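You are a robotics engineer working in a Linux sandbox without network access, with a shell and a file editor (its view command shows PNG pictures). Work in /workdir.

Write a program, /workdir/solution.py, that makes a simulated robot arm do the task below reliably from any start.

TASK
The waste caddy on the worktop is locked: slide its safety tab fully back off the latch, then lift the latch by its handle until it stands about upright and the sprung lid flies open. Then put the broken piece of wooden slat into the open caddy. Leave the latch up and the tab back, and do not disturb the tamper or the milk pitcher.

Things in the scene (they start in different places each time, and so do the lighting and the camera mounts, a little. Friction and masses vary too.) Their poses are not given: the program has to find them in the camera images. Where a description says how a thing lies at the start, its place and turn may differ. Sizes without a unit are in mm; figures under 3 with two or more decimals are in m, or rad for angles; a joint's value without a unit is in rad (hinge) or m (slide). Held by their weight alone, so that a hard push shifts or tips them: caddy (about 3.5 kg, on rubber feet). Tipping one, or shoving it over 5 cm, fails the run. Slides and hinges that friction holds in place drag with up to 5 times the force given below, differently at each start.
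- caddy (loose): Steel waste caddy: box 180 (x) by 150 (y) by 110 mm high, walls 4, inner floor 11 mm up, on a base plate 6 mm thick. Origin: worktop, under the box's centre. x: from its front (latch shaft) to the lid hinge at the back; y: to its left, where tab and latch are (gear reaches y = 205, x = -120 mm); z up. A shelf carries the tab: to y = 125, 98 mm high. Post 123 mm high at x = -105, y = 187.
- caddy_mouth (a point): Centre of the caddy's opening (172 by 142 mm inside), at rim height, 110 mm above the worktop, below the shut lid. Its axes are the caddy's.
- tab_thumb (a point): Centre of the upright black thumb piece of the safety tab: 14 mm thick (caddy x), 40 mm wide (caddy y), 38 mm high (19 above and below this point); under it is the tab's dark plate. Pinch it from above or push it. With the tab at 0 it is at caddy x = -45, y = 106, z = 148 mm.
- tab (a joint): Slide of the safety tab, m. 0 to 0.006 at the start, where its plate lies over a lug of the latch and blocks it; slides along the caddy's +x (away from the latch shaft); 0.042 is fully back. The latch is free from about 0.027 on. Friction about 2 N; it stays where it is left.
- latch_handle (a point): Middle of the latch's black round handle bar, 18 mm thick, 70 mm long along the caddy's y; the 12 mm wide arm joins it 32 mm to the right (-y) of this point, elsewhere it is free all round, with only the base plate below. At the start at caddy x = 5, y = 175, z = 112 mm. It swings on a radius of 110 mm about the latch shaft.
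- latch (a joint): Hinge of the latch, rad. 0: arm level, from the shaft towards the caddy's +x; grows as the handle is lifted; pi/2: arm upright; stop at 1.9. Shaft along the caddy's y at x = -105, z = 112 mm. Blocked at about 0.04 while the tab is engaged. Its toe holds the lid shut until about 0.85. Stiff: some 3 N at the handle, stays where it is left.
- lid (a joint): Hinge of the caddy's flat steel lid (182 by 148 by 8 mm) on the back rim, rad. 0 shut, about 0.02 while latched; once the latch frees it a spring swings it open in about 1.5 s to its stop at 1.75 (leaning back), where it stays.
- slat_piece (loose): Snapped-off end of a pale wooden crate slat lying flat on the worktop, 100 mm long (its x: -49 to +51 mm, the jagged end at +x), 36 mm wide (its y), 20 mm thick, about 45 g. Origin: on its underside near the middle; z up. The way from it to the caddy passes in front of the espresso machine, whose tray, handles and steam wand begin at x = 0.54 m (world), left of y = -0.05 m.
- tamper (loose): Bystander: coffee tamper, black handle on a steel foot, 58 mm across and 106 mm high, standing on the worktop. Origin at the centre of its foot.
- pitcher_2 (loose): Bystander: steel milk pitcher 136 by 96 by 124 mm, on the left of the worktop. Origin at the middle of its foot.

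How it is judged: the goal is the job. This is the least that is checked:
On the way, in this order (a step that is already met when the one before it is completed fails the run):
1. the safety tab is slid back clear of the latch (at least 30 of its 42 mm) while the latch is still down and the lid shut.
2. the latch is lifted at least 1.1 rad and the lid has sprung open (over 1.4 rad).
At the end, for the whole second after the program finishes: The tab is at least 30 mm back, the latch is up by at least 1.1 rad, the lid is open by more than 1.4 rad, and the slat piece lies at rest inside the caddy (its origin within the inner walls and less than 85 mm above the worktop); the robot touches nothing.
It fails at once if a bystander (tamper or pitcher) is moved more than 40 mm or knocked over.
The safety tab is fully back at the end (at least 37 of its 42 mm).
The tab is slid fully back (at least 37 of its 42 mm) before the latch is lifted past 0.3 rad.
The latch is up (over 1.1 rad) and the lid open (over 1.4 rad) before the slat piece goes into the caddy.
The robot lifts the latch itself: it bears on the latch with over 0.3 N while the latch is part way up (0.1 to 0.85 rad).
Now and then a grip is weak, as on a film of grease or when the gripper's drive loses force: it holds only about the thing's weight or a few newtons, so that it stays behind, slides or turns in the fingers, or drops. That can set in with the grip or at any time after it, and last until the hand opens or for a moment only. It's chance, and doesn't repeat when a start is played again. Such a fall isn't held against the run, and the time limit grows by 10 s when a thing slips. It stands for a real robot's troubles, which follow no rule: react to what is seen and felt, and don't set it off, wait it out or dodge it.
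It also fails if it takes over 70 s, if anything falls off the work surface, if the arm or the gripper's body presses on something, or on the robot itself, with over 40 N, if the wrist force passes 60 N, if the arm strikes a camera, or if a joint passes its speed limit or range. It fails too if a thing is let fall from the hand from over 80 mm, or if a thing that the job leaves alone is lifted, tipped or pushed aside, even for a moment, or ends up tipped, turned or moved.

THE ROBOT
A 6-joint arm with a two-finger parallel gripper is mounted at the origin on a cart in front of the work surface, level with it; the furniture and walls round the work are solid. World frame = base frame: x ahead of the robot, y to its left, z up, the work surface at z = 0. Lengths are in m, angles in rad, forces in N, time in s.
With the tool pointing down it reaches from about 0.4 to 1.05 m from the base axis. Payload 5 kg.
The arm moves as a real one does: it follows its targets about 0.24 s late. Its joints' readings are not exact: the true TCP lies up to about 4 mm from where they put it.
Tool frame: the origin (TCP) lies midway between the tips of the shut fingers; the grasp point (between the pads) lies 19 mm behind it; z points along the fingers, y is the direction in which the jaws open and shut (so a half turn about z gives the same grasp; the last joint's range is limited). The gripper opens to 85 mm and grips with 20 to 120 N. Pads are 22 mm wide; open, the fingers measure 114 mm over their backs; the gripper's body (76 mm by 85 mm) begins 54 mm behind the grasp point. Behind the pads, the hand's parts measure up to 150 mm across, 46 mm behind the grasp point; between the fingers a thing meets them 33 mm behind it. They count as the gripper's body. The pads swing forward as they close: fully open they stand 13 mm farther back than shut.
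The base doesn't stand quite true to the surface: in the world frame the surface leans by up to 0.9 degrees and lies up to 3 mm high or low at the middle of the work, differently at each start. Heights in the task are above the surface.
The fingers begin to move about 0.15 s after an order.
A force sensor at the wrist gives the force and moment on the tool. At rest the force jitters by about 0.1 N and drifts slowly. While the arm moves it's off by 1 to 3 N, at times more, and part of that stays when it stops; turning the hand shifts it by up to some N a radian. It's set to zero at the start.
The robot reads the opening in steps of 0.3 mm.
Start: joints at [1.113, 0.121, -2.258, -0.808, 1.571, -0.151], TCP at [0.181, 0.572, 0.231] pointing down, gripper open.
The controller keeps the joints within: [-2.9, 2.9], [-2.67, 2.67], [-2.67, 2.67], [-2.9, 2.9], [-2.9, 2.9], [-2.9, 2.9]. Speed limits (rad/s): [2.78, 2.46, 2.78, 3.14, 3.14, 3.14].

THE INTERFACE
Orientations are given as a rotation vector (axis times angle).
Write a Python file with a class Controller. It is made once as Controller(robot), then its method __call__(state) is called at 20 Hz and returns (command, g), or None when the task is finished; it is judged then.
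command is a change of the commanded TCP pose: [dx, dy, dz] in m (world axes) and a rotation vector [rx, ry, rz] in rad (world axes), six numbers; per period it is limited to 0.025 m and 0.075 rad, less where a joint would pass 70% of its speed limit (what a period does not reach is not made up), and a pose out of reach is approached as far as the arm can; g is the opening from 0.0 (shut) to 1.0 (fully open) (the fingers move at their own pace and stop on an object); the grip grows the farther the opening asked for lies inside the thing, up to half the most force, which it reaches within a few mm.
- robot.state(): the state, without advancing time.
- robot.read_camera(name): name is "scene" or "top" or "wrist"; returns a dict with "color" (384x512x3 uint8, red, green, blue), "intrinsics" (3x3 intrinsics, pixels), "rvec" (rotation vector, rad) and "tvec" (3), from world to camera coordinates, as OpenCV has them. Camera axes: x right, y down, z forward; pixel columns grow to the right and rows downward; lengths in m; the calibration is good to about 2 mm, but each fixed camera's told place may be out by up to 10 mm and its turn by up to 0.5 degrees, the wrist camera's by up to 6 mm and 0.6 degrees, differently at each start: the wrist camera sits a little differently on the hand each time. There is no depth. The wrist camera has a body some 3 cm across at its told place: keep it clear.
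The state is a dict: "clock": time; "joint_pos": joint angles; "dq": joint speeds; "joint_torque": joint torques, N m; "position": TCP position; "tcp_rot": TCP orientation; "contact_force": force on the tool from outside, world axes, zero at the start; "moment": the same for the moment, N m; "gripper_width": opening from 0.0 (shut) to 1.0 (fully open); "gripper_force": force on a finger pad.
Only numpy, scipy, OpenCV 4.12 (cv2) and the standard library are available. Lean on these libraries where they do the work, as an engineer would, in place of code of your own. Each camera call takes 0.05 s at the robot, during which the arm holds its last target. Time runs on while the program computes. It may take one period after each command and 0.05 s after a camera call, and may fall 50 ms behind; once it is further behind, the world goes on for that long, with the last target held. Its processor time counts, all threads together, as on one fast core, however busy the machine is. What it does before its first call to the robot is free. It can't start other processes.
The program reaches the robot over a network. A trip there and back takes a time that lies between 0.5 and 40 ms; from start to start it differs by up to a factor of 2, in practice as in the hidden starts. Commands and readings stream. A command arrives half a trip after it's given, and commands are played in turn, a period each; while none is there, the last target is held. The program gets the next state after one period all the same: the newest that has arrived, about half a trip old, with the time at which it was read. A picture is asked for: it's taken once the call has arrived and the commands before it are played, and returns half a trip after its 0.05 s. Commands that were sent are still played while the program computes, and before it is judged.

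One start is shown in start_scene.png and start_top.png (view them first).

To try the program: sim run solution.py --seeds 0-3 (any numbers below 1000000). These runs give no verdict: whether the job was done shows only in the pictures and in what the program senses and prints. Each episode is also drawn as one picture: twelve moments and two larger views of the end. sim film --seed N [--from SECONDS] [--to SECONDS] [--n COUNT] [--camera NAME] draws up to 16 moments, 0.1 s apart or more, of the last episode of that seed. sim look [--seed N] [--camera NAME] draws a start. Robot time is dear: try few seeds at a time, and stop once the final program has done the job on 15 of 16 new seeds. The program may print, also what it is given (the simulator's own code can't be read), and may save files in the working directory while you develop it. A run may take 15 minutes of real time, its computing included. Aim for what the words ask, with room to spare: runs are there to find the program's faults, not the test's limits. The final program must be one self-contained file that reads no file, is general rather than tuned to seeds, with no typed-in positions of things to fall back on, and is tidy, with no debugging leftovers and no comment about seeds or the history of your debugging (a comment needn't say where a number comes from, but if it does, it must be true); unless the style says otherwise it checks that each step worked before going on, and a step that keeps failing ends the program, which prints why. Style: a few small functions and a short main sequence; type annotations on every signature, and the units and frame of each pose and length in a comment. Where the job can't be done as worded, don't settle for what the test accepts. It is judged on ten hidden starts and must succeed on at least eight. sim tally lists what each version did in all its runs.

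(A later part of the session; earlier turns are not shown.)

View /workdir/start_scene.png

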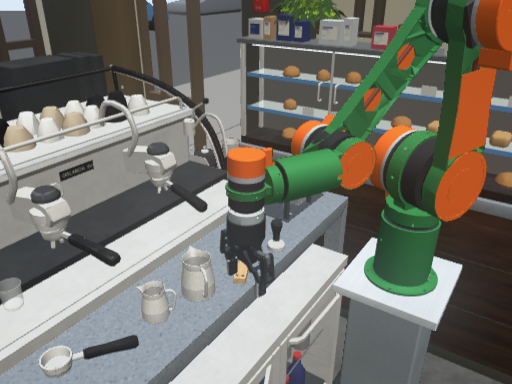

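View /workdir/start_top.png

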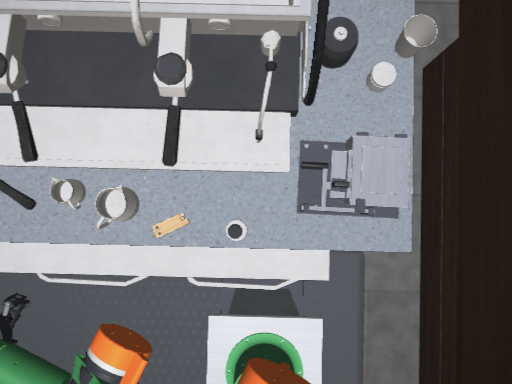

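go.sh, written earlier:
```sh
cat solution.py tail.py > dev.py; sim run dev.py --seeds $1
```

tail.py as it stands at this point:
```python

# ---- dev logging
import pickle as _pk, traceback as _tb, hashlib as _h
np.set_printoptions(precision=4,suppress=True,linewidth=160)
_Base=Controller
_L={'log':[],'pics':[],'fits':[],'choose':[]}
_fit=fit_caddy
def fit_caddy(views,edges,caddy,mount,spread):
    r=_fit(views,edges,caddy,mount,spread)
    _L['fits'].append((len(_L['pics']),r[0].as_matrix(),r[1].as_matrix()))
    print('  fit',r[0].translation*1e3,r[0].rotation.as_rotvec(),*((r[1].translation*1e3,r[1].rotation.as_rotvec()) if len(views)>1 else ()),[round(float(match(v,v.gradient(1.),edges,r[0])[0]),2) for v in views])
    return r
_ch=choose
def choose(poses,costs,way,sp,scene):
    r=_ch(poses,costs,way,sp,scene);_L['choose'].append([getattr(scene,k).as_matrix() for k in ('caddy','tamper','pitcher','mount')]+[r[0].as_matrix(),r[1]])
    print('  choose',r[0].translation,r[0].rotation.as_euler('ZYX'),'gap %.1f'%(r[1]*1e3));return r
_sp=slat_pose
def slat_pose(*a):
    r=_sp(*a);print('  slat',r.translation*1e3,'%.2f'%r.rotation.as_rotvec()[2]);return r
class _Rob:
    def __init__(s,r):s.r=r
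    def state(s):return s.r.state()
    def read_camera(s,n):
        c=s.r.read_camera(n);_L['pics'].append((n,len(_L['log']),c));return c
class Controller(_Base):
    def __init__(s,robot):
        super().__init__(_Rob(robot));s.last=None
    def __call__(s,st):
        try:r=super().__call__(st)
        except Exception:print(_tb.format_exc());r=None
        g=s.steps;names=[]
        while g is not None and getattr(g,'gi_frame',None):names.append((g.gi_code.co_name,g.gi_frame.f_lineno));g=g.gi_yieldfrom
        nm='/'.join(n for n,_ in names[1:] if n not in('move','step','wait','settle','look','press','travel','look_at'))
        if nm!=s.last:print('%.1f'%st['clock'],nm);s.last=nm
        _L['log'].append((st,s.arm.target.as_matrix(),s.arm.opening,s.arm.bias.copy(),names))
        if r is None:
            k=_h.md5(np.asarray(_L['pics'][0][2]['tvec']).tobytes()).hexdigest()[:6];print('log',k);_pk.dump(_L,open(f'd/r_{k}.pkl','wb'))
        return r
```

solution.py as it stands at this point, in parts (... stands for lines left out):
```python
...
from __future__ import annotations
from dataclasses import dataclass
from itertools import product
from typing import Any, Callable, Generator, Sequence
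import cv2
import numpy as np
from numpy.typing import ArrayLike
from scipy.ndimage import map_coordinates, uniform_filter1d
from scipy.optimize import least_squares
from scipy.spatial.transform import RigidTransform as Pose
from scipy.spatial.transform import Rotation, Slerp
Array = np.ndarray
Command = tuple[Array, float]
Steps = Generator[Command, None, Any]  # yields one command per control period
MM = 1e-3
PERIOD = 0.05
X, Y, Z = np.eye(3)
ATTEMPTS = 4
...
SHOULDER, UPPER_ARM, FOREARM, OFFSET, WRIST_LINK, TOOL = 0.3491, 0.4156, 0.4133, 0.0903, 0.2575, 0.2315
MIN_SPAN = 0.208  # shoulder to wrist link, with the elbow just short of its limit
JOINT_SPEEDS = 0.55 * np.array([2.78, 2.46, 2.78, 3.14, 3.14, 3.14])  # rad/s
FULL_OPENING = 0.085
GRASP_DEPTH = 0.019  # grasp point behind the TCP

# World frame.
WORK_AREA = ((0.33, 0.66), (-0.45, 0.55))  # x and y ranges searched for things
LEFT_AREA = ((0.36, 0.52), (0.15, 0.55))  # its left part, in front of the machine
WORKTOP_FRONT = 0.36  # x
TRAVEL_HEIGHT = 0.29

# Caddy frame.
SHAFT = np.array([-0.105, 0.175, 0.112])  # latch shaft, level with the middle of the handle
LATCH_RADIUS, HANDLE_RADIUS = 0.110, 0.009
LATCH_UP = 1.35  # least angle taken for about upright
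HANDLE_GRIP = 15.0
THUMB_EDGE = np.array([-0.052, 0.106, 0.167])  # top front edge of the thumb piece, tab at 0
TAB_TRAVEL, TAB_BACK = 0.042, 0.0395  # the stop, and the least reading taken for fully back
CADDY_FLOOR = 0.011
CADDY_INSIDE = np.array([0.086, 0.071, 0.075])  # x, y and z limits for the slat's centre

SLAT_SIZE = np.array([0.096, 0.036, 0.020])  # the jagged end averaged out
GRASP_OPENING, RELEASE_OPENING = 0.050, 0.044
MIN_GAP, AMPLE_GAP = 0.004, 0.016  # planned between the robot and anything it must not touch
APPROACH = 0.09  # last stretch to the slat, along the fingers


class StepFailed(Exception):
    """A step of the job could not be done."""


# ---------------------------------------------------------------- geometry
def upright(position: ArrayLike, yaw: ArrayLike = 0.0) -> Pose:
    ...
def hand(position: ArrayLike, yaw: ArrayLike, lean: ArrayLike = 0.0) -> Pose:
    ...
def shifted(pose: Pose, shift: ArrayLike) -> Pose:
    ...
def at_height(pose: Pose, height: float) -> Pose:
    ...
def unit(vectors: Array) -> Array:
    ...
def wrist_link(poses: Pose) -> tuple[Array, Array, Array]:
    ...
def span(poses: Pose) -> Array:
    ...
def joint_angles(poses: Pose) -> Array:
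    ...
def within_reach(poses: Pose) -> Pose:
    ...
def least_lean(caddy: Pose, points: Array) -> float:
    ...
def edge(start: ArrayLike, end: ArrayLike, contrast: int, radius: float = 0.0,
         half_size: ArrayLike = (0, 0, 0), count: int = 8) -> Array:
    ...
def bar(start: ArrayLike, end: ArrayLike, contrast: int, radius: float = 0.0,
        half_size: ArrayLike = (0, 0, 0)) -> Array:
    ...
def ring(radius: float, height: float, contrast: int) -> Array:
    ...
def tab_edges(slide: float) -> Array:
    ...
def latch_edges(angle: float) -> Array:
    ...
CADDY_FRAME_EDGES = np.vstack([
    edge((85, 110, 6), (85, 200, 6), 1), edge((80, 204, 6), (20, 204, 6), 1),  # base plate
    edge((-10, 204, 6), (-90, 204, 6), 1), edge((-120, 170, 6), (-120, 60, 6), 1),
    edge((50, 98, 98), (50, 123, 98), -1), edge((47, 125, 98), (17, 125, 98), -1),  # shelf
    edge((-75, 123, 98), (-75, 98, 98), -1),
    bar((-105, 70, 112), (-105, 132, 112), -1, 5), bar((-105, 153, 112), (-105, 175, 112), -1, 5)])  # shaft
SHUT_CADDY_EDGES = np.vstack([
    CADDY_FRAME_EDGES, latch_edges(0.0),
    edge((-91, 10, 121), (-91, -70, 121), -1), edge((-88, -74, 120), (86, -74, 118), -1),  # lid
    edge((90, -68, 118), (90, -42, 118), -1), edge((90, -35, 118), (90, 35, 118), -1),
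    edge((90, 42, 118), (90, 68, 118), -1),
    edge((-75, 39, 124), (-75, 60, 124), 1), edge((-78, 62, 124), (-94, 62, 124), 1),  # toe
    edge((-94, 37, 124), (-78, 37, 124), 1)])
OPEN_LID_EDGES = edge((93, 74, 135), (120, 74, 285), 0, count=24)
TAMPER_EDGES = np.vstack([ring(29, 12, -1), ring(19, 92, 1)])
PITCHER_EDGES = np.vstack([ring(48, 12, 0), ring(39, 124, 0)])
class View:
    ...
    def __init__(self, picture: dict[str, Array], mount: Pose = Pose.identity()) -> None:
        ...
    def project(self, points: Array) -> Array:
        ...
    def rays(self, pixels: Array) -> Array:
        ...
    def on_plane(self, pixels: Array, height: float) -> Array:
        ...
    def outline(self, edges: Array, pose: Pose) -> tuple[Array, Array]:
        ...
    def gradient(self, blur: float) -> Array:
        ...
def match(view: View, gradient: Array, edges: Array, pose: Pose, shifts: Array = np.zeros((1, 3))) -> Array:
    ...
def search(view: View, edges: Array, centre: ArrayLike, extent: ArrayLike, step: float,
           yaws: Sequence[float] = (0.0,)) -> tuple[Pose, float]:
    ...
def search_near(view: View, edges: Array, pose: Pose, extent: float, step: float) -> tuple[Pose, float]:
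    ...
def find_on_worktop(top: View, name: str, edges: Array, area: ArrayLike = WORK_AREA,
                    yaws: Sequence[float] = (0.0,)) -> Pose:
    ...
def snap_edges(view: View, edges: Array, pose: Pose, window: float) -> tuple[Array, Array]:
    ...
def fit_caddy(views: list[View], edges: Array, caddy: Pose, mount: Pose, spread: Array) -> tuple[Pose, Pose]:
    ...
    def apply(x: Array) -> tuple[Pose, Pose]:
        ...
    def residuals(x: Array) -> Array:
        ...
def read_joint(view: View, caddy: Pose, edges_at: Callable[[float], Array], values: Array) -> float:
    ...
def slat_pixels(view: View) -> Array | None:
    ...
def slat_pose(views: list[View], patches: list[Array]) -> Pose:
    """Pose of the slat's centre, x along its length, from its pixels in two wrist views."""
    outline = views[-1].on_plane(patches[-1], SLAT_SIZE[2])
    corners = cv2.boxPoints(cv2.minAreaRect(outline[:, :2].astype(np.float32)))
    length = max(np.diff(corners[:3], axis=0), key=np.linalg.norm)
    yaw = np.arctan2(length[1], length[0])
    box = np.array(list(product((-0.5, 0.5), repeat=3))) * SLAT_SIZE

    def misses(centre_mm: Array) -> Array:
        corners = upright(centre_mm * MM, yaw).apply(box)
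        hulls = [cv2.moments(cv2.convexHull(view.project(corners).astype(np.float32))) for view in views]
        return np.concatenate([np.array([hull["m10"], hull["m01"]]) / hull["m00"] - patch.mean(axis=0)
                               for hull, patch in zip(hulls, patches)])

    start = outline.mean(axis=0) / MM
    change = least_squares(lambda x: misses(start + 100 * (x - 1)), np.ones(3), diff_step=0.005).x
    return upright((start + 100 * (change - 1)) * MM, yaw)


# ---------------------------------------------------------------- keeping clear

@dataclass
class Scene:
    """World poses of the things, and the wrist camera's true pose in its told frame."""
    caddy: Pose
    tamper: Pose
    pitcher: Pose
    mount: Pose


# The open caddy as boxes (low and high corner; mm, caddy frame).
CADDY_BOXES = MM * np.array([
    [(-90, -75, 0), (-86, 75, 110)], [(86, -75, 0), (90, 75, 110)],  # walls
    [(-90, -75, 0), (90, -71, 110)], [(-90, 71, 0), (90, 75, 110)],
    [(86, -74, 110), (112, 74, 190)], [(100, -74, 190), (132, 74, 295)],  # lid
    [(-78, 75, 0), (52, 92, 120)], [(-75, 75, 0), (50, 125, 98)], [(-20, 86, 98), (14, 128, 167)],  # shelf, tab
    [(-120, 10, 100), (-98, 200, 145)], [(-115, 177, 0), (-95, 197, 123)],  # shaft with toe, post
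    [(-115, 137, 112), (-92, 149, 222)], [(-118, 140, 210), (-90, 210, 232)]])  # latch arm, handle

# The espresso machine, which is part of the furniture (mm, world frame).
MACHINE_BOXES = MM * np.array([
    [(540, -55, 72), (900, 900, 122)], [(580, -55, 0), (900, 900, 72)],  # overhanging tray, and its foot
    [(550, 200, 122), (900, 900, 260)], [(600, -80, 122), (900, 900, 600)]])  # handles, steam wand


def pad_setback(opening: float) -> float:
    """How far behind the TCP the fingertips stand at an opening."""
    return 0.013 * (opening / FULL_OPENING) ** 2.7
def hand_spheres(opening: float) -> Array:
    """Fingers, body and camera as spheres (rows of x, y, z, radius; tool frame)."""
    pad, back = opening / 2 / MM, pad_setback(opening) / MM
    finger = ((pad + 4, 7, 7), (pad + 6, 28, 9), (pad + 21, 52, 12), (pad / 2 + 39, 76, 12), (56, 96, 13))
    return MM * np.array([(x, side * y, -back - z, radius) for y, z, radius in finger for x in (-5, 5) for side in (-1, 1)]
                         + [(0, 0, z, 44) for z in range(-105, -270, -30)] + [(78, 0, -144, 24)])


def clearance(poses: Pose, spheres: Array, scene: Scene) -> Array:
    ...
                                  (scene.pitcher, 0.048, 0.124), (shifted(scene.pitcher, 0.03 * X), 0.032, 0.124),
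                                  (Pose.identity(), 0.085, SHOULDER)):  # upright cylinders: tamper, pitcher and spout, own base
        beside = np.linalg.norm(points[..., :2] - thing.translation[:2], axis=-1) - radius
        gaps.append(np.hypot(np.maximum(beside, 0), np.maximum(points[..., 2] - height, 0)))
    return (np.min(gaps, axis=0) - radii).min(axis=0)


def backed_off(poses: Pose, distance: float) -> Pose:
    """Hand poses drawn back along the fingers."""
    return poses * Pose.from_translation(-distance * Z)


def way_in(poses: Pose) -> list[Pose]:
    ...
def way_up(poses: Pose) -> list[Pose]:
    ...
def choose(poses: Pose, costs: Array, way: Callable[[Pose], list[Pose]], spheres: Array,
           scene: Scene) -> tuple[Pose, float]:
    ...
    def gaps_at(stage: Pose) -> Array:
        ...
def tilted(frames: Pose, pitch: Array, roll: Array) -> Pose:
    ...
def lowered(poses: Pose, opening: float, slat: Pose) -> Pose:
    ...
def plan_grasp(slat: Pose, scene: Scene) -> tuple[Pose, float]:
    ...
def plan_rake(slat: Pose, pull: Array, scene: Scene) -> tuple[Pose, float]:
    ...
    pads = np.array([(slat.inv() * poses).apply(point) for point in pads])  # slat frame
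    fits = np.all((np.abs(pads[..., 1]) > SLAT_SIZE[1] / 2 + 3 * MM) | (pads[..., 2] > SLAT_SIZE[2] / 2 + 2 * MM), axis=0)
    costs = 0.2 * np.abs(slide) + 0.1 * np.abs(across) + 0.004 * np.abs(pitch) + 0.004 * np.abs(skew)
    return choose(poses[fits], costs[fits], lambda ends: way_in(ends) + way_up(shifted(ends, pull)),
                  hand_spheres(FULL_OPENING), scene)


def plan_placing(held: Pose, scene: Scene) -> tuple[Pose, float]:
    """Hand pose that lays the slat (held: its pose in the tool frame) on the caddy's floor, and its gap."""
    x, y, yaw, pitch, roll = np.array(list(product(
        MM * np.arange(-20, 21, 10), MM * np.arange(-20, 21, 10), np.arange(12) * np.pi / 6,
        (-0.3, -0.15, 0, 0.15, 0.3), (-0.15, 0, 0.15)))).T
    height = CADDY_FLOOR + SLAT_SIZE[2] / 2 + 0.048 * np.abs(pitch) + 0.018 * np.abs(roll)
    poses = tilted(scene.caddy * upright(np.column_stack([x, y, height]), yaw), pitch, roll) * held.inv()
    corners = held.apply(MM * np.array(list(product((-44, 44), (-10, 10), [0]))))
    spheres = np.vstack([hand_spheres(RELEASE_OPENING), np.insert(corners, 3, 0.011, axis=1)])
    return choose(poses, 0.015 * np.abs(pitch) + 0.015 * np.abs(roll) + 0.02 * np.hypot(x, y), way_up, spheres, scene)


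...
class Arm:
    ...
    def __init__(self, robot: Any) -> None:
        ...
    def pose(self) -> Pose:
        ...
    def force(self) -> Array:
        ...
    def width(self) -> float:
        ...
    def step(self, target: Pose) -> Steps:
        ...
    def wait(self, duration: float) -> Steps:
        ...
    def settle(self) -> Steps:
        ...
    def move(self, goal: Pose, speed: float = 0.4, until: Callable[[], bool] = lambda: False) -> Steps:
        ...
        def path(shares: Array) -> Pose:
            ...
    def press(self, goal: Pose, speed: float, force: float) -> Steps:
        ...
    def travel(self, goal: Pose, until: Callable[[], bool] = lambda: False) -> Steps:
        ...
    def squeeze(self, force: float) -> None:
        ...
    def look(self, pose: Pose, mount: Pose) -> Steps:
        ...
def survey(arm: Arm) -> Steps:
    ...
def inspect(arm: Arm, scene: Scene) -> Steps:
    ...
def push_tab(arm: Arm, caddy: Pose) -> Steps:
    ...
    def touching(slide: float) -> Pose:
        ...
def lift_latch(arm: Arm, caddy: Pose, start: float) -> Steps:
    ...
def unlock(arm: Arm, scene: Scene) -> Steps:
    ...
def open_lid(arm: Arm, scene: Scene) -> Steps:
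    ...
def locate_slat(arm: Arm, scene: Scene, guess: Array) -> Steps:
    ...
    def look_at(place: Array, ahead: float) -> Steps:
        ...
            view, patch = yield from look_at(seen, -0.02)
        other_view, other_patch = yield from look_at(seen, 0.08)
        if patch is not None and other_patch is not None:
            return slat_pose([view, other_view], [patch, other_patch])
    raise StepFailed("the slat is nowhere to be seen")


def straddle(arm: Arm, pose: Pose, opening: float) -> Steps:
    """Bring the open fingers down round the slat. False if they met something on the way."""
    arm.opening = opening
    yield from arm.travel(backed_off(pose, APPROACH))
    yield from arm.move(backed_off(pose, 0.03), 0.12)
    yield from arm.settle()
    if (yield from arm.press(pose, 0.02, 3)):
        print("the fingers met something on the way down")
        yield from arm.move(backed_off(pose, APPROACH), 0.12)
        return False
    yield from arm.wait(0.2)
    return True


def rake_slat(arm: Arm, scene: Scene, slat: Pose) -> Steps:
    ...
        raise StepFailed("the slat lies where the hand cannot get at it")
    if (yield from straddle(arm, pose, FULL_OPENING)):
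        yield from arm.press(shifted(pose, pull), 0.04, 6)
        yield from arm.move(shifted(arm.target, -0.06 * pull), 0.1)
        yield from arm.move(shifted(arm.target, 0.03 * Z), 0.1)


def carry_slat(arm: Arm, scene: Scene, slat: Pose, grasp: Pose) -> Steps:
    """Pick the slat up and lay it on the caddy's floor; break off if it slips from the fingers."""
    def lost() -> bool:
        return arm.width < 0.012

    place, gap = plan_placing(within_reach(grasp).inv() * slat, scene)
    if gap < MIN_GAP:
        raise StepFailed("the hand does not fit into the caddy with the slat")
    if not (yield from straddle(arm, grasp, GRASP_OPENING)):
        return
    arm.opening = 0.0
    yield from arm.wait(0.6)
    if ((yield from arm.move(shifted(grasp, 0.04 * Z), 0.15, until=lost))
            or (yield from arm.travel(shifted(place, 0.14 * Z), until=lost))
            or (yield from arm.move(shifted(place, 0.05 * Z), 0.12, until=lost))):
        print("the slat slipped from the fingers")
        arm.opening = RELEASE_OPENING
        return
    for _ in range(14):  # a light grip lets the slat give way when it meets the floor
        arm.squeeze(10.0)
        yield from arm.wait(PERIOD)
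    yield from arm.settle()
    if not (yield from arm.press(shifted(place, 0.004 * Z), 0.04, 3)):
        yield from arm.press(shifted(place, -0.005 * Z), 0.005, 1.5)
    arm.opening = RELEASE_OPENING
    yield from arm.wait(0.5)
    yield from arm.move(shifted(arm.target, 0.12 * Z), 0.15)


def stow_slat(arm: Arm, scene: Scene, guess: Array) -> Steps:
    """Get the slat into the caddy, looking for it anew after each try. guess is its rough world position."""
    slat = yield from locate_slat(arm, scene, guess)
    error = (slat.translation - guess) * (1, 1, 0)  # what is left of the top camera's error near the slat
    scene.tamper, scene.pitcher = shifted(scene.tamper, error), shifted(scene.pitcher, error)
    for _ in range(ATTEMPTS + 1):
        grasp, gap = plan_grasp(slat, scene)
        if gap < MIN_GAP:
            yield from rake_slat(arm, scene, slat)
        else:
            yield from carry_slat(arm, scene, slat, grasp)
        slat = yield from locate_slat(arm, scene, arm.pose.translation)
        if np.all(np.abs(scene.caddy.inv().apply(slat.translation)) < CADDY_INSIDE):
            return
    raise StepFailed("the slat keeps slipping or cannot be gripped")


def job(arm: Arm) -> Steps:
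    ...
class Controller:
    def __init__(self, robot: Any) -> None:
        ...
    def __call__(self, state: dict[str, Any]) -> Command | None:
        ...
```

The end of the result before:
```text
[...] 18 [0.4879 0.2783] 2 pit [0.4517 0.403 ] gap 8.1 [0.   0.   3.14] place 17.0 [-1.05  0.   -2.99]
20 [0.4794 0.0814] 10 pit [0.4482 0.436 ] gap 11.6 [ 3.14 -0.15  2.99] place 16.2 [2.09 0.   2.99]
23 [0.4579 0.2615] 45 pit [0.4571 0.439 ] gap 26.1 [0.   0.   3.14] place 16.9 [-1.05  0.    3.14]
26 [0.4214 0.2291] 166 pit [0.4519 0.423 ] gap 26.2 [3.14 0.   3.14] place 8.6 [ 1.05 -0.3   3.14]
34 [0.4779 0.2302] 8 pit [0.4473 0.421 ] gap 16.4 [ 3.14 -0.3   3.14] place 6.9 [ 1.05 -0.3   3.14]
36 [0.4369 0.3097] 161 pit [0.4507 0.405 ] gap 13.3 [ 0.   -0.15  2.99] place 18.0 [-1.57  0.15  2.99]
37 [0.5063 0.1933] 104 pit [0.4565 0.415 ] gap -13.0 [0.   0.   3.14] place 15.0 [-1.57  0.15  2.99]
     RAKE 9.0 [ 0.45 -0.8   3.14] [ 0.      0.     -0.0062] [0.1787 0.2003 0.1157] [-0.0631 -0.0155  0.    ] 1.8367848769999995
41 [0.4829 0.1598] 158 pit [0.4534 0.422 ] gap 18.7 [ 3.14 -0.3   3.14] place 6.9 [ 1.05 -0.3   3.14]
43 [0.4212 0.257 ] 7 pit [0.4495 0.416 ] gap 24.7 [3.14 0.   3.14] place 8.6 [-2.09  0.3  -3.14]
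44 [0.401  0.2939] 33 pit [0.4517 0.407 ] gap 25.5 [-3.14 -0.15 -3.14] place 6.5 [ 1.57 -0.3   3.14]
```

```bash
cd /workdir; cat > off4.py <<'E'
import numpy as np, solution as S, time
from solution import *
np.set_printoptions(precision=3,suppress=True,linewidth=150)
S.MACHINE_BOXES=MM*np.array([[(543,-55,74),(900,900,122)],[(580,-55,0),(900,900,74)],[(552,225,140),(900,275,260)],[(605,-80,122),(900,900,600)]])
sc=Scene(upright((.53,-.28,0)),upright((.40,.06,0)),upright((.452,.42,0)),Pose.identity())
for x,y in ((.516,.295),(.512,.24),(.51,.15)):
  for yaw in (60,78,90,102,120):
    sl=upright((x,y,.01),np.radians(yaw));g,gap=plan_grasp(sl,sc)
    pull=min(sl.rotation.apply([.065*Y,-.065*Y]),key=lambda p:p[0]);g,gp=plan_rake(sl,pull,sc)
    sp=hand_spheres(.085);each=[min(clearance(Pose.concatenate(way_in(g)),s[None],sc)) for s in sp];k=np.argmin(each)
    print(x,y,yaw,'%.1f rake %.1f'%(gap*1e3,gp*1e3),(sl.inv()*g).rotation.as_euler('ZYX'),(sl.inv()*g).translation,wrist_link(g)[0],sp[k],g.apply(sp[k,:3]),'link %.3f'%max(each))
E
python3 off4.py
```

```text
0.516 0.295 60 5.8 rake 15.7 [-0.45  -0.4    3.142] [-0.024  0.004 -0.013] [0.198 0.155 0.114] [ 0.078  0.    -0.144  0.024] [0.514 0.285 0.16 ] link 0.039
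0.516 0.295 78 -13.7 rake -8.6 [2.692 0.6   3.142] [ 0.    0.   -0.01] [0.214 0.141 0.071] [-0.005 -0.064 -0.065  0.012] [0.546 0.23  0.057] link -0.004
0.516 0.295 90 -17.0 rake -13.0 [0.    0.    3.142] [ 0.     0.004 -0.018] [0.272 0.202 0.224] [-0.005  0.056 -0.109  0.013] [0.568 0.29  0.101] link 0.003
0.516 0.295 102 -13.7 rake -9.4 [-2.542 -0.4   -3.142] [ 0.     0.    -0.013] [0.228 0.232 0.179] [ 0.005 -0.064 -0.065  0.012] [0.545 0.355 0.059] link 0.046
0.516 0.295 120 -3.7 rake 6.9 [0.6   0.2   3.142] [ 0.012  0.004 -0.016] [0.235 0.213 0.189] [-0.005  0.064 -0.065  0.012] [0.527 0.364 0.059] link 0.057
0.512 0.24 60 9.8 rake 18.4 [-0.45  -0.4    3.142] [-0.024  0.004 -0.013] [0.186 0.127 0.118] [ 0.078  0.    -0.144  0.024] [0.51 0.23 0.16] link 0.033
0.512 0.24 78 -13.0 rake -1.1 [2.692 0.6   3.142] [-0.     0.004 -0.01 ] [0.197 0.112 0.081] [-0.005 -0.064 -0.065  0.012] [0.538 0.176 0.057] link 0.006
0.512 0.24 90 -13.0 rake -13.0 [0.    0.    3.142] [ 0.     0.    -0.018] [0.264 0.169 0.224] [-0.005  0.056 -0.109  0.013] [0.568 0.235 0.101] link -0.002
0.512 0.24 102 -13.0 rake 1.8 [-2.542 -0.6    3.142] [ 0.    -0.004 -0.01 ] [0.2   0.211 0.138] [ 0.005 -0.064 -0.065  0.012] [0.536 0.309 0.057] link 0.040
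0.512 0.24 120 9.8 rake 16.0 [-2.692 -0.6    3.142] [ 0.    0.   -0.01] [0.187 0.2   0.112] [ 0.005 -0.064 -0.065  0.012] [0.521 0.311 0.057] link 0.037
0.51 0.15 60 2.8 rake 15.0 [-0.6   -0.4    3.142] [ 0.     0.    -0.013] [0.189 0.099 0.117] [ 0.005  0.064 -0.065  0.012] [0.519 0.084 0.059] link 0.022
0.51 0.15 78 -13.0 rake -3.5 [-0.6   -0.4    3.142] [ 0.     0.    -0.013] [0.198 0.089 0.136] [ 0.005  0.064 -0.065  0.012] [0.539 0.09  0.059] link 0.030
0.51 0.15 90 -13.0 rake -2.9 [-2.542 -0.8    3.142] [ 0.    -0.008 -0.006] [0.193 0.184 0.118] [ 0.005 -0.064 -0.065  0.012] [0.546 0.221 0.053] link 0.043
0.51 0.15 102 -13.0 rake 7.2 [-2.692 -0.8   -3.142] [ 0.     0.    -0.006] [0.18  0.179 0.104] [ 0.005 -0.064 -0.065  0.012] [0.534 0.223 0.053] link 0.029
0.51 0.15 120 11.8 rake 18.8 [-2.992 -0.8    3.142] [ 0.024  0.    -0.006] [0.17  0.187 0.112] [ 0.005 -0.064 -0.065  0.012] [0.521 0.244 0.053] link 0.037
```

```bash
cd /workdir; cat > probe3.py <<'E'
def job(arm):
    scene,guess=yield from survey(arm)
    slat=yield from locate_slat(arm,scene,guess)
    for roll,op in ((.45,.04),):
        arm.opening=op
        p=tilted(hand(slat.translation[None]+.01*Z,np.array([0.])),np.array([0.]),np.array([roll]))[0]
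        tips=[np.array([0,s*(op/2+.006),-pad_setback(op)]) for s in(-1,1)]
        tip=min(tips,key=lambda t:p.apply(t)[2]);p=p*Pose.from_translation(-tip)
        yield from arm.travel(shifted(p,.1*Z))
        yield from arm.move(shifted(p,.008*Z),.1)
        yield from arm.settle()
        t0=None
        for i in range(90):
            yield from arm.step(shifted(arm.target,-.0002*Z))
            if arm.force[2]>1 and t0 is None:t0=i
            if t0 is not None:print('%.2f'%((arm.pose.translation[2]-p.translation[2])*1e3),arm.force,'%.1f %.1f'%(arm.width*1e3,arm.state['gripper_force']))
            if arm.force[2]>9 or (t0 and i>t0+18):break
        if arm.force[2]>9: yield from arm.step(shifted(arm.target,.003*Z))
        else:
          for i in range(25):
            yield from arm.step(shifted(arm.target,.0015*X))
            if i%2==0:print(arm.force)
        yield from arm.move(shifted(arm.target,.05*Z),.1)
        slat=yield from locate_slat(arm,scene,slat.translation)
E
cat solution.py probe3.py tail.py > dev.py; sim run dev.py --seeds 6
```

```text
seed 6: ran (27.76 s, 0.92 s of it while the program computed)
  peaks (forces smoothed over 0.04 s; joint_speed as a share of its limit): {'wrist_N': 16.36, 'joint_speed': 0.55}
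  printed:
    0.0 survey
      fit [ 518.429  -305.5233    0.2455] [-0.0061  0.0133  0.0037] [-2.6831 -3.8794  4.3852] [0.0004 0.0037 0.0015] [0.81, 0.69, 0.56]
    9.1 locate_slat
      slat [422.5465 267.7461  14.3058] 0.30
    13.3 
    -1.25 [-0.469  -0.4026  2.9783] 39.9 1.4
    -1.37 [-1.5667 -1.096   5.7422] 39.9 2.7
    -1.49 [-2.3368 -1.5258  8.6514] 39.9 4.2
    -1.57 [-2.92   -1.6807 11.2363] 39.9 5.5
    21.9 locate_slat
      slat [423.2241 267.9412  14.4452] 0.30
    26.4 
    log c02dd4
seed 6 drawn, picture: /workdir/pics/film_9_6.png
1 run
```

```bash
cd /workdir; python3 - <<'E'
s=open('solution.py').read()
s=s.replace('''    [(540, -55, 72), (900, 900, 122)], [(580, -55, 0), (900, 900, 72)],  # overhanging tray, and its foot
    [(550, 200, 122), (900, 900, 260)], [(600, -80, 122), (900, 900, 600)]])  # handles, steam wand''','''    [(540, -55, 0), (900, 900, 122)], [(550, 200, 122), (900, 900, 260)],  # tray, handles
    [(600, -80, 122), (900, 900, 600)]])  # steam wand and all behind it''')
s=s.replace("(pad / 2 + 39, 76, 12), (56, 96, 13))","(pad / 2 + 39, 76, 12),\n              (min(50 + pad / 3, 56), 96, 13))")
a=s.index('def backed_off');b=s.index('def plan_placing')
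s=s[:a]+'''def choose(poses: Pose, costs: Array, spheres: Array, scene: Scene,
           sweep: Array = np.zeros((1, 3))) -> tuple[Pose, float]:
    """The hand pose with the best trade of cost and gap, and that gap.

    The gap holds for each world shift in sweep and all the way straight up from there.
    """
    def gaps_at(stage: Pose) -> Array:
        stage = within_reach(stage)
        return np.where(np.abs(joint_angles(stage)[:, 5]) < 2.82, clearance(stage, spheres, scene), -1.0)

    shortlist = np.argsort(costs - np.minimum(gaps_at(poses), AMPLE_GAP))[:200]
    gaps = np.min([gaps_at(shifted(poses[shortlist], shift + rise * Z))
                   for shift in sweep for rise in (0.0, 0.015, 0.03, 0.05, 0.07, 0.09, 0.12, 0.16, 0.2, 0.27)], axis=0)
    best = np.argmax(np.minimum(gaps, AMPLE_GAP) - costs[shortlist])
    return poses[int(shortlist[best])], gaps[best]


def tilted(frames: Pose, pitch: Array, roll: Array) -> Pose:
    """Frames turned about their own y by pitch, then about their own x by roll."""
    return frames * Pose.from_rotation(Rotation.from_euler("YX", np.column_stack([pitch, roll])))


def lowered(poses: Pose, opening: float, height: float) -> Pose:
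    """Hand poses moved up or down until the lowest fingertip corner is at a world height."""
    tips = product((-0.011, 0.011), (-opening / 2 - 0.007, opening / 2 + 0.007), [-pad_setback(opening)])
    return shifted(poses, np.outer(height - np.min([poses.apply(tip)[:, 2] for tip in tips], axis=0), Z))


def plan_grasp(slat: Pose, scene: Scene) -> tuple[Pose, float]:
    """Hand pose with the jaws square across the slat, and its gap to the scene."""
    yaw, slide, pitch, roll = np.array(list(product(
        (0, np.pi), MM * np.arange(-24, 25, 12), np.arange(-3, 4) * 0.15, (-0.15, 0, 0.15)))).T
    poses = tilted(slat * hand(np.outer(slide, X), yaw), pitch, roll)
    poses = lowered(poses, SLAT_SIZE[1], slat.translation[2] - SLAT_SIZE[2] / 2 + 4 * MM)
    turn = np.abs(joint_angles(poses)[:, 5] - 1.5)
    costs = 0.2 * np.abs(slide) + 0.012 * np.abs(pitch) + 0.04 * np.abs(roll) + 0.001 * turn
    return choose(poses, costs, hand_spheres(GRASP_OPENING), scene)


def plan_drag(slat: Pose, pull: Array, scene: Scene) -> tuple[Pose, float]:
    """Pose of the shut hand on top of the slat, free to draw it by pull (world), and its gap."""
    yaw, pitch, roll = np.array(list(product(np.arange(24) * np.pi / 12, np.arange(-3, 4) * 0.15, np.arange(-3, 4) * 0.15))).T
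    poses = tilted(hand(slat.translation, yaw), pitch, roll)
    poses = lowered(poses, 0.0, slat.translation[2] + SLAT_SIZE[2] / 2)
    costs = 0.01 * np.hypot(pitch, roll) + 0.001 * np.abs(joint_angles(poses)[:, 5] - 1.5)
    return choose(poses, costs, hand_spheres(0.0), scene, np.outer((0, 1), pull))


'''+s[b:]
s=s.replace("np.hypot(x, y), way_up, spheres, scene)","np.hypot(x, y), spheres, scene)")
s=s.replace("\nAPPROACH = 0.09  # last stretch to the slat, along the fingers","")
s=s.replace("def unit(",'''def backed_off(pose: Pose, distance: float) -> Pose:
    """The hand pose drawn back along the fingers."""
    return pose * Pose.from_translation(-distance * Z)


def unit(''',1)
s=s.replace("WORKTOP_FRONT = 0.36","WORKTOP_FRONT = 0.335")
a=s.index('def straddle');b=s.index('def carry_slat')
s=s[:a]+'''def drag_slat(arm: Arm, scene: Scene, slat: Pose) -> Steps:
    """Press the shut fingertips on the slat and draw it to where there is room to grip it."""
    pulls = [0.05 * way for way in (-X, Y, -Y, X) if (slat.translation + 0.05 * way)[0] > WORKTOP_FRONT + 0.06]
    pull = max(pulls, key=lambda pull: plan_grasp(shifted(slat, 0.8 * pull), scene)[1])
    pose, gap = plan_drag(slat, pull, scene)
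    if gap < MIN_GAP:
        raise StepFailed("the slat lies where the hand cannot get at it")
    arm.opening = 0.0
    yield from arm.travel(shifted(pose, 0.1 * Z))
    yield from arm.move(shifted(pose, 0.005 * Z), 0.12)
    yield from arm.settle()
    if (yield from arm.press(shifted(pose, -0.008 * Z), 0.004, 1.5)):
        for share in np.diff(np.sin(np.linspace(0, np.pi / 2, 50)) ** 2):
            lift = np.clip(0.006 * (arm.force[2] - 8), -0.05, 0.5) * MM
            yield from arm.step(shifted(arm.target, share * pull + lift * Z))
    yield from arm.move(shifted(arm.target, 0.03 * Z), 0.1)
    arm.opening = GRASP_OPENING


'''+s[b:]
s=s.replace('''    if not (yield from straddle(arm, grasp, GRASP_OPENING)):
        return
''','''    arm.opening = GRASP_OPENING
    yield from arm.travel(shifted(grasp, 0.12 * Z))
    yield from arm.move(shifted(grasp, 0.025 * Z), 0.15)
    yield from arm.settle()
    if (yield from arm.press(grasp, 0.025, 4)):
        print("the fingers met something on the way down")
        return
    yield from arm.wait(0.2)
''')
s=s.replace("yield from rake_slat(","yield from drag_slat(")
open('solution.py','w').write(s)
t=open('tail.py').read()
t=t.replace("def choose(poses,costs,way,sp,scene):\n    r=_ch(poses,costs,way,sp,scene)","def choose(poses,costs,sp,scene,*a):\n    r=_ch(poses,costs,sp,scene,*a)")
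open('tail.py','w').write(t)
t=open('off4.py').read()
t=t.replace("S.MACHINE_BOXES","#").replace("pull=min(sl.rotation.apply([.065*Y,-.065*Y]),key=lambda p:p[0]);g,gp=plan_rake","pull=-.05*X;g,gp=plan_drag").replace("hand_spheres(.085)","hand_spheres(0)").replace("Pose.concatenate(way_in(g))","Pose.concatenate([g,g])").replace("(60,78,90,102,120)","(90,)").replace("(.51,.15)","(.51,.15),(.522,.25),(.515,.08)")
open('off4.py','w').write(t)
E
python3 off4.py; sh go.sh 0,12
```

```text
0.516 0.295 90 -13.0 rake 15.3 [-2.618 -0.3   -2.692] [0.    0.    0.016] [0.194 0.197 0.106] [ 0.005 -0.004 -0.007  0.007] [0.518 0.293 0.035] link 0.031
0.512 0.24 90 -16.0 rake 18.0 [-2.356 -0.3   -2.842] [0.    0.    0.015] [0.193 0.161 0.135] [ 0.005 -0.004 -0.007  0.007] [0.515 0.24  0.034] link 0.060
0.51 0.15 90 -14.0 rake 16.0 [-1.833 -0.3   -3.142] [0.    0.    0.013] [0.2   0.126 0.175] [ 0.     0.    -0.105  0.044] [0.48  0.158 0.124] link 0.069
0.522 0.25 90 -13.0 rake 9.3 [-2.88  -0.3   -2.692] [0.    0.    0.016] [0.195 0.187 0.12 ] [ 0.005 -0.039 -0.076  0.012] [0.519 0.27  0.109] link 0.045
0.515 0.08 90 -13.0 rake 7.3 [-1.571 -0.3    2.692] [0.    0.    0.016] [0.206 0.132 0.173] [ 0.     0.    -0.105  0.044] [0.487 0.126 0.116] link 0.057
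seed 0: stopped at 48.93 s: the force at the wrist passed 60 N (48.93 s, 2.13 s of it while the program computed)
  peaks (forces smoothed over 0.04 s; joint_speed as a share of its limit): {'wrist_N': 61.71, 'joint_speed': 0.54}
  printed:
    0.0 survey
      fit [ 486.0254 -278.3972   -1.334 ] [ 0.0017  0.0032 -0.1041] [-3.0111 -6.2652  0.7645] [-0.0008  0.0073  0.0029] [0.76, 0.66, 0.58]
    9.2 unlock/push_tab
    16.9 unlock/inspect
      fit [ 486.4805 -279.2294   -1.1913] [ 0.0015  0.0029 -0.1005] [0.63]
    tab at 42.0 mm, latch at 0.04 rad, lid match 0.02
    18.7 open_lid/lift_latch
    28.6 open_lid/inspect
      fit [ 486.6864 -279.1621   -1.0676] [ 0.0013  0.0026 -0.0988] [0.66]
    tab at 42.0 mm, latch at 1.57 rad, lid match 0.55
    30.3 stow_slat/locate_slat
      slat [436.2174 116.707   14.2788] -0.38
      choose [0.4362 0.1167 0.007 ] [-0.3811  0.      3.1416] gap 18.7
      choose [ 0.4977 -0.2797  0.0154] [-1.146   0.0023 -2.9933] gap 16.9
    33.7 stow_slat/carry_slat
seed 12: stopped at 70.00 s: out of time (70.0 s, 5.34 s of it while the program computed)
  peaks (forces smoothed over 0.04 s; joint_speed as a share of its limit): {'wrist_N': 14.69, 'joint_speed': 0.6}
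  printed:
    0.0 survey
      fit [ 514.6187 -285.0036    3.4839] [-0.0153 -0.0043 -0.0566] [-0.2041 -2.1771  3.8749] [-0.0029  0.0042 -0.0023] [0.83, 0.73, 0.59]
    8.7 unlock/push_tab
    16.2 unlock/inspect
      fit [ 514.9587 -285.2753    3.8219] [-0.0154 -0.0048 -0.0537] [0.78]
    tab at 42.0 mm, latch at 0.03 rad, lid match 0.03
    18.0 open_lid/lift_latch
    27.8 open_lid/inspect
      fit [ 515.4781 -285.4479    4.0211] [-0.0157 -0.0053 -0.052 ] [0.78]
    tab at 42.0 mm, latch at 1.57 rad, lid match 0.68
    29.4 stow_slat/locate_slat
      slat [519.9308 271.32     9.9105] 1.44
      choose [0.5199 0.2713 0.0064] [-1.6996  0.     -2.9916] gap -13.0
      choose [0.4799 0.2713 0.0109] [-1.6996  0.45   -2.9916] gap 12.2
      choose [0.5199 0.3113 0.0064] [-1.6996  0.     -2.9916] gap -13.0
      choose [0.5199 0.2313 0.0064] [-1.6996  0.     -2.9916] gap -13.0
      choose [0.5599 0.2713 0.0026] [-1.6996  0.     -3.1416] gap -44.0
      choose [0.5199 0.2713 0.0261] [-1.309  -0.3    -2.6916] gap 11.4
    33.2 stow_slat/drag_slat
    44.2 stow_slat/locate_slat
      slat [492.3892 274.212    9.73  ] -1.55
      choose [0.4924 0.2742 0.0062] [-1.5518  0.     -2.9916] gap -6.0
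      choose [0.4524 0.2742 0.0025] [-1.5518  0.      3.1416] gap 18.5
      choose [0.4924 0.3142 0.0062] [-1.5518  0.     -2.9916] gap -6.0
      choose [0.4924 0.2342 0.0062] [-1.5518  0.     -2.9916] gap -6.0
      choose [0.5324 0.2742 0.0062] [-1.5518  0.     -2.9916] gap -20.7
      choose [0.4924 0.2742 0.0218] [-1.0472  0.     -2.8416] gap 16.0
    48.1 stow_slat/drag_slat
    58.7 stow_slat/locate_slat
      slat [492.7743 274.1649   9.4926] -1.55
      choose [0.4928 0.2742 0.006 ] [-1.5512 -0.     -2.9916] gap -6.4
      choose [0.4528 0.2742 0.0022] [-1.5512  0.      3.1416] gap 18.1
      choose [0.4928 0.3142 0.006 ] [-1.5512 -0.     -2.9916] gap -6.4
      choose [0.4928 0.2342 0.006 ] [-1.5512 -0.     -2.9916] gap -6.4
      choose [0.5328 0.2742 0.006 ] [-1.5512 -0.     -2.9916] gap -21.1
      choose [0.4928 0.2742 0.0222] [-2.3562  0.15   -2.9916] gap 16.8
    63.4 stow_slat/drag_slat
seed 0 drawn, picture: /workdir/pics/film_11_0.png
seed 12 drawn, picture: /workdir/pics/film_11_12.png
2 run
```

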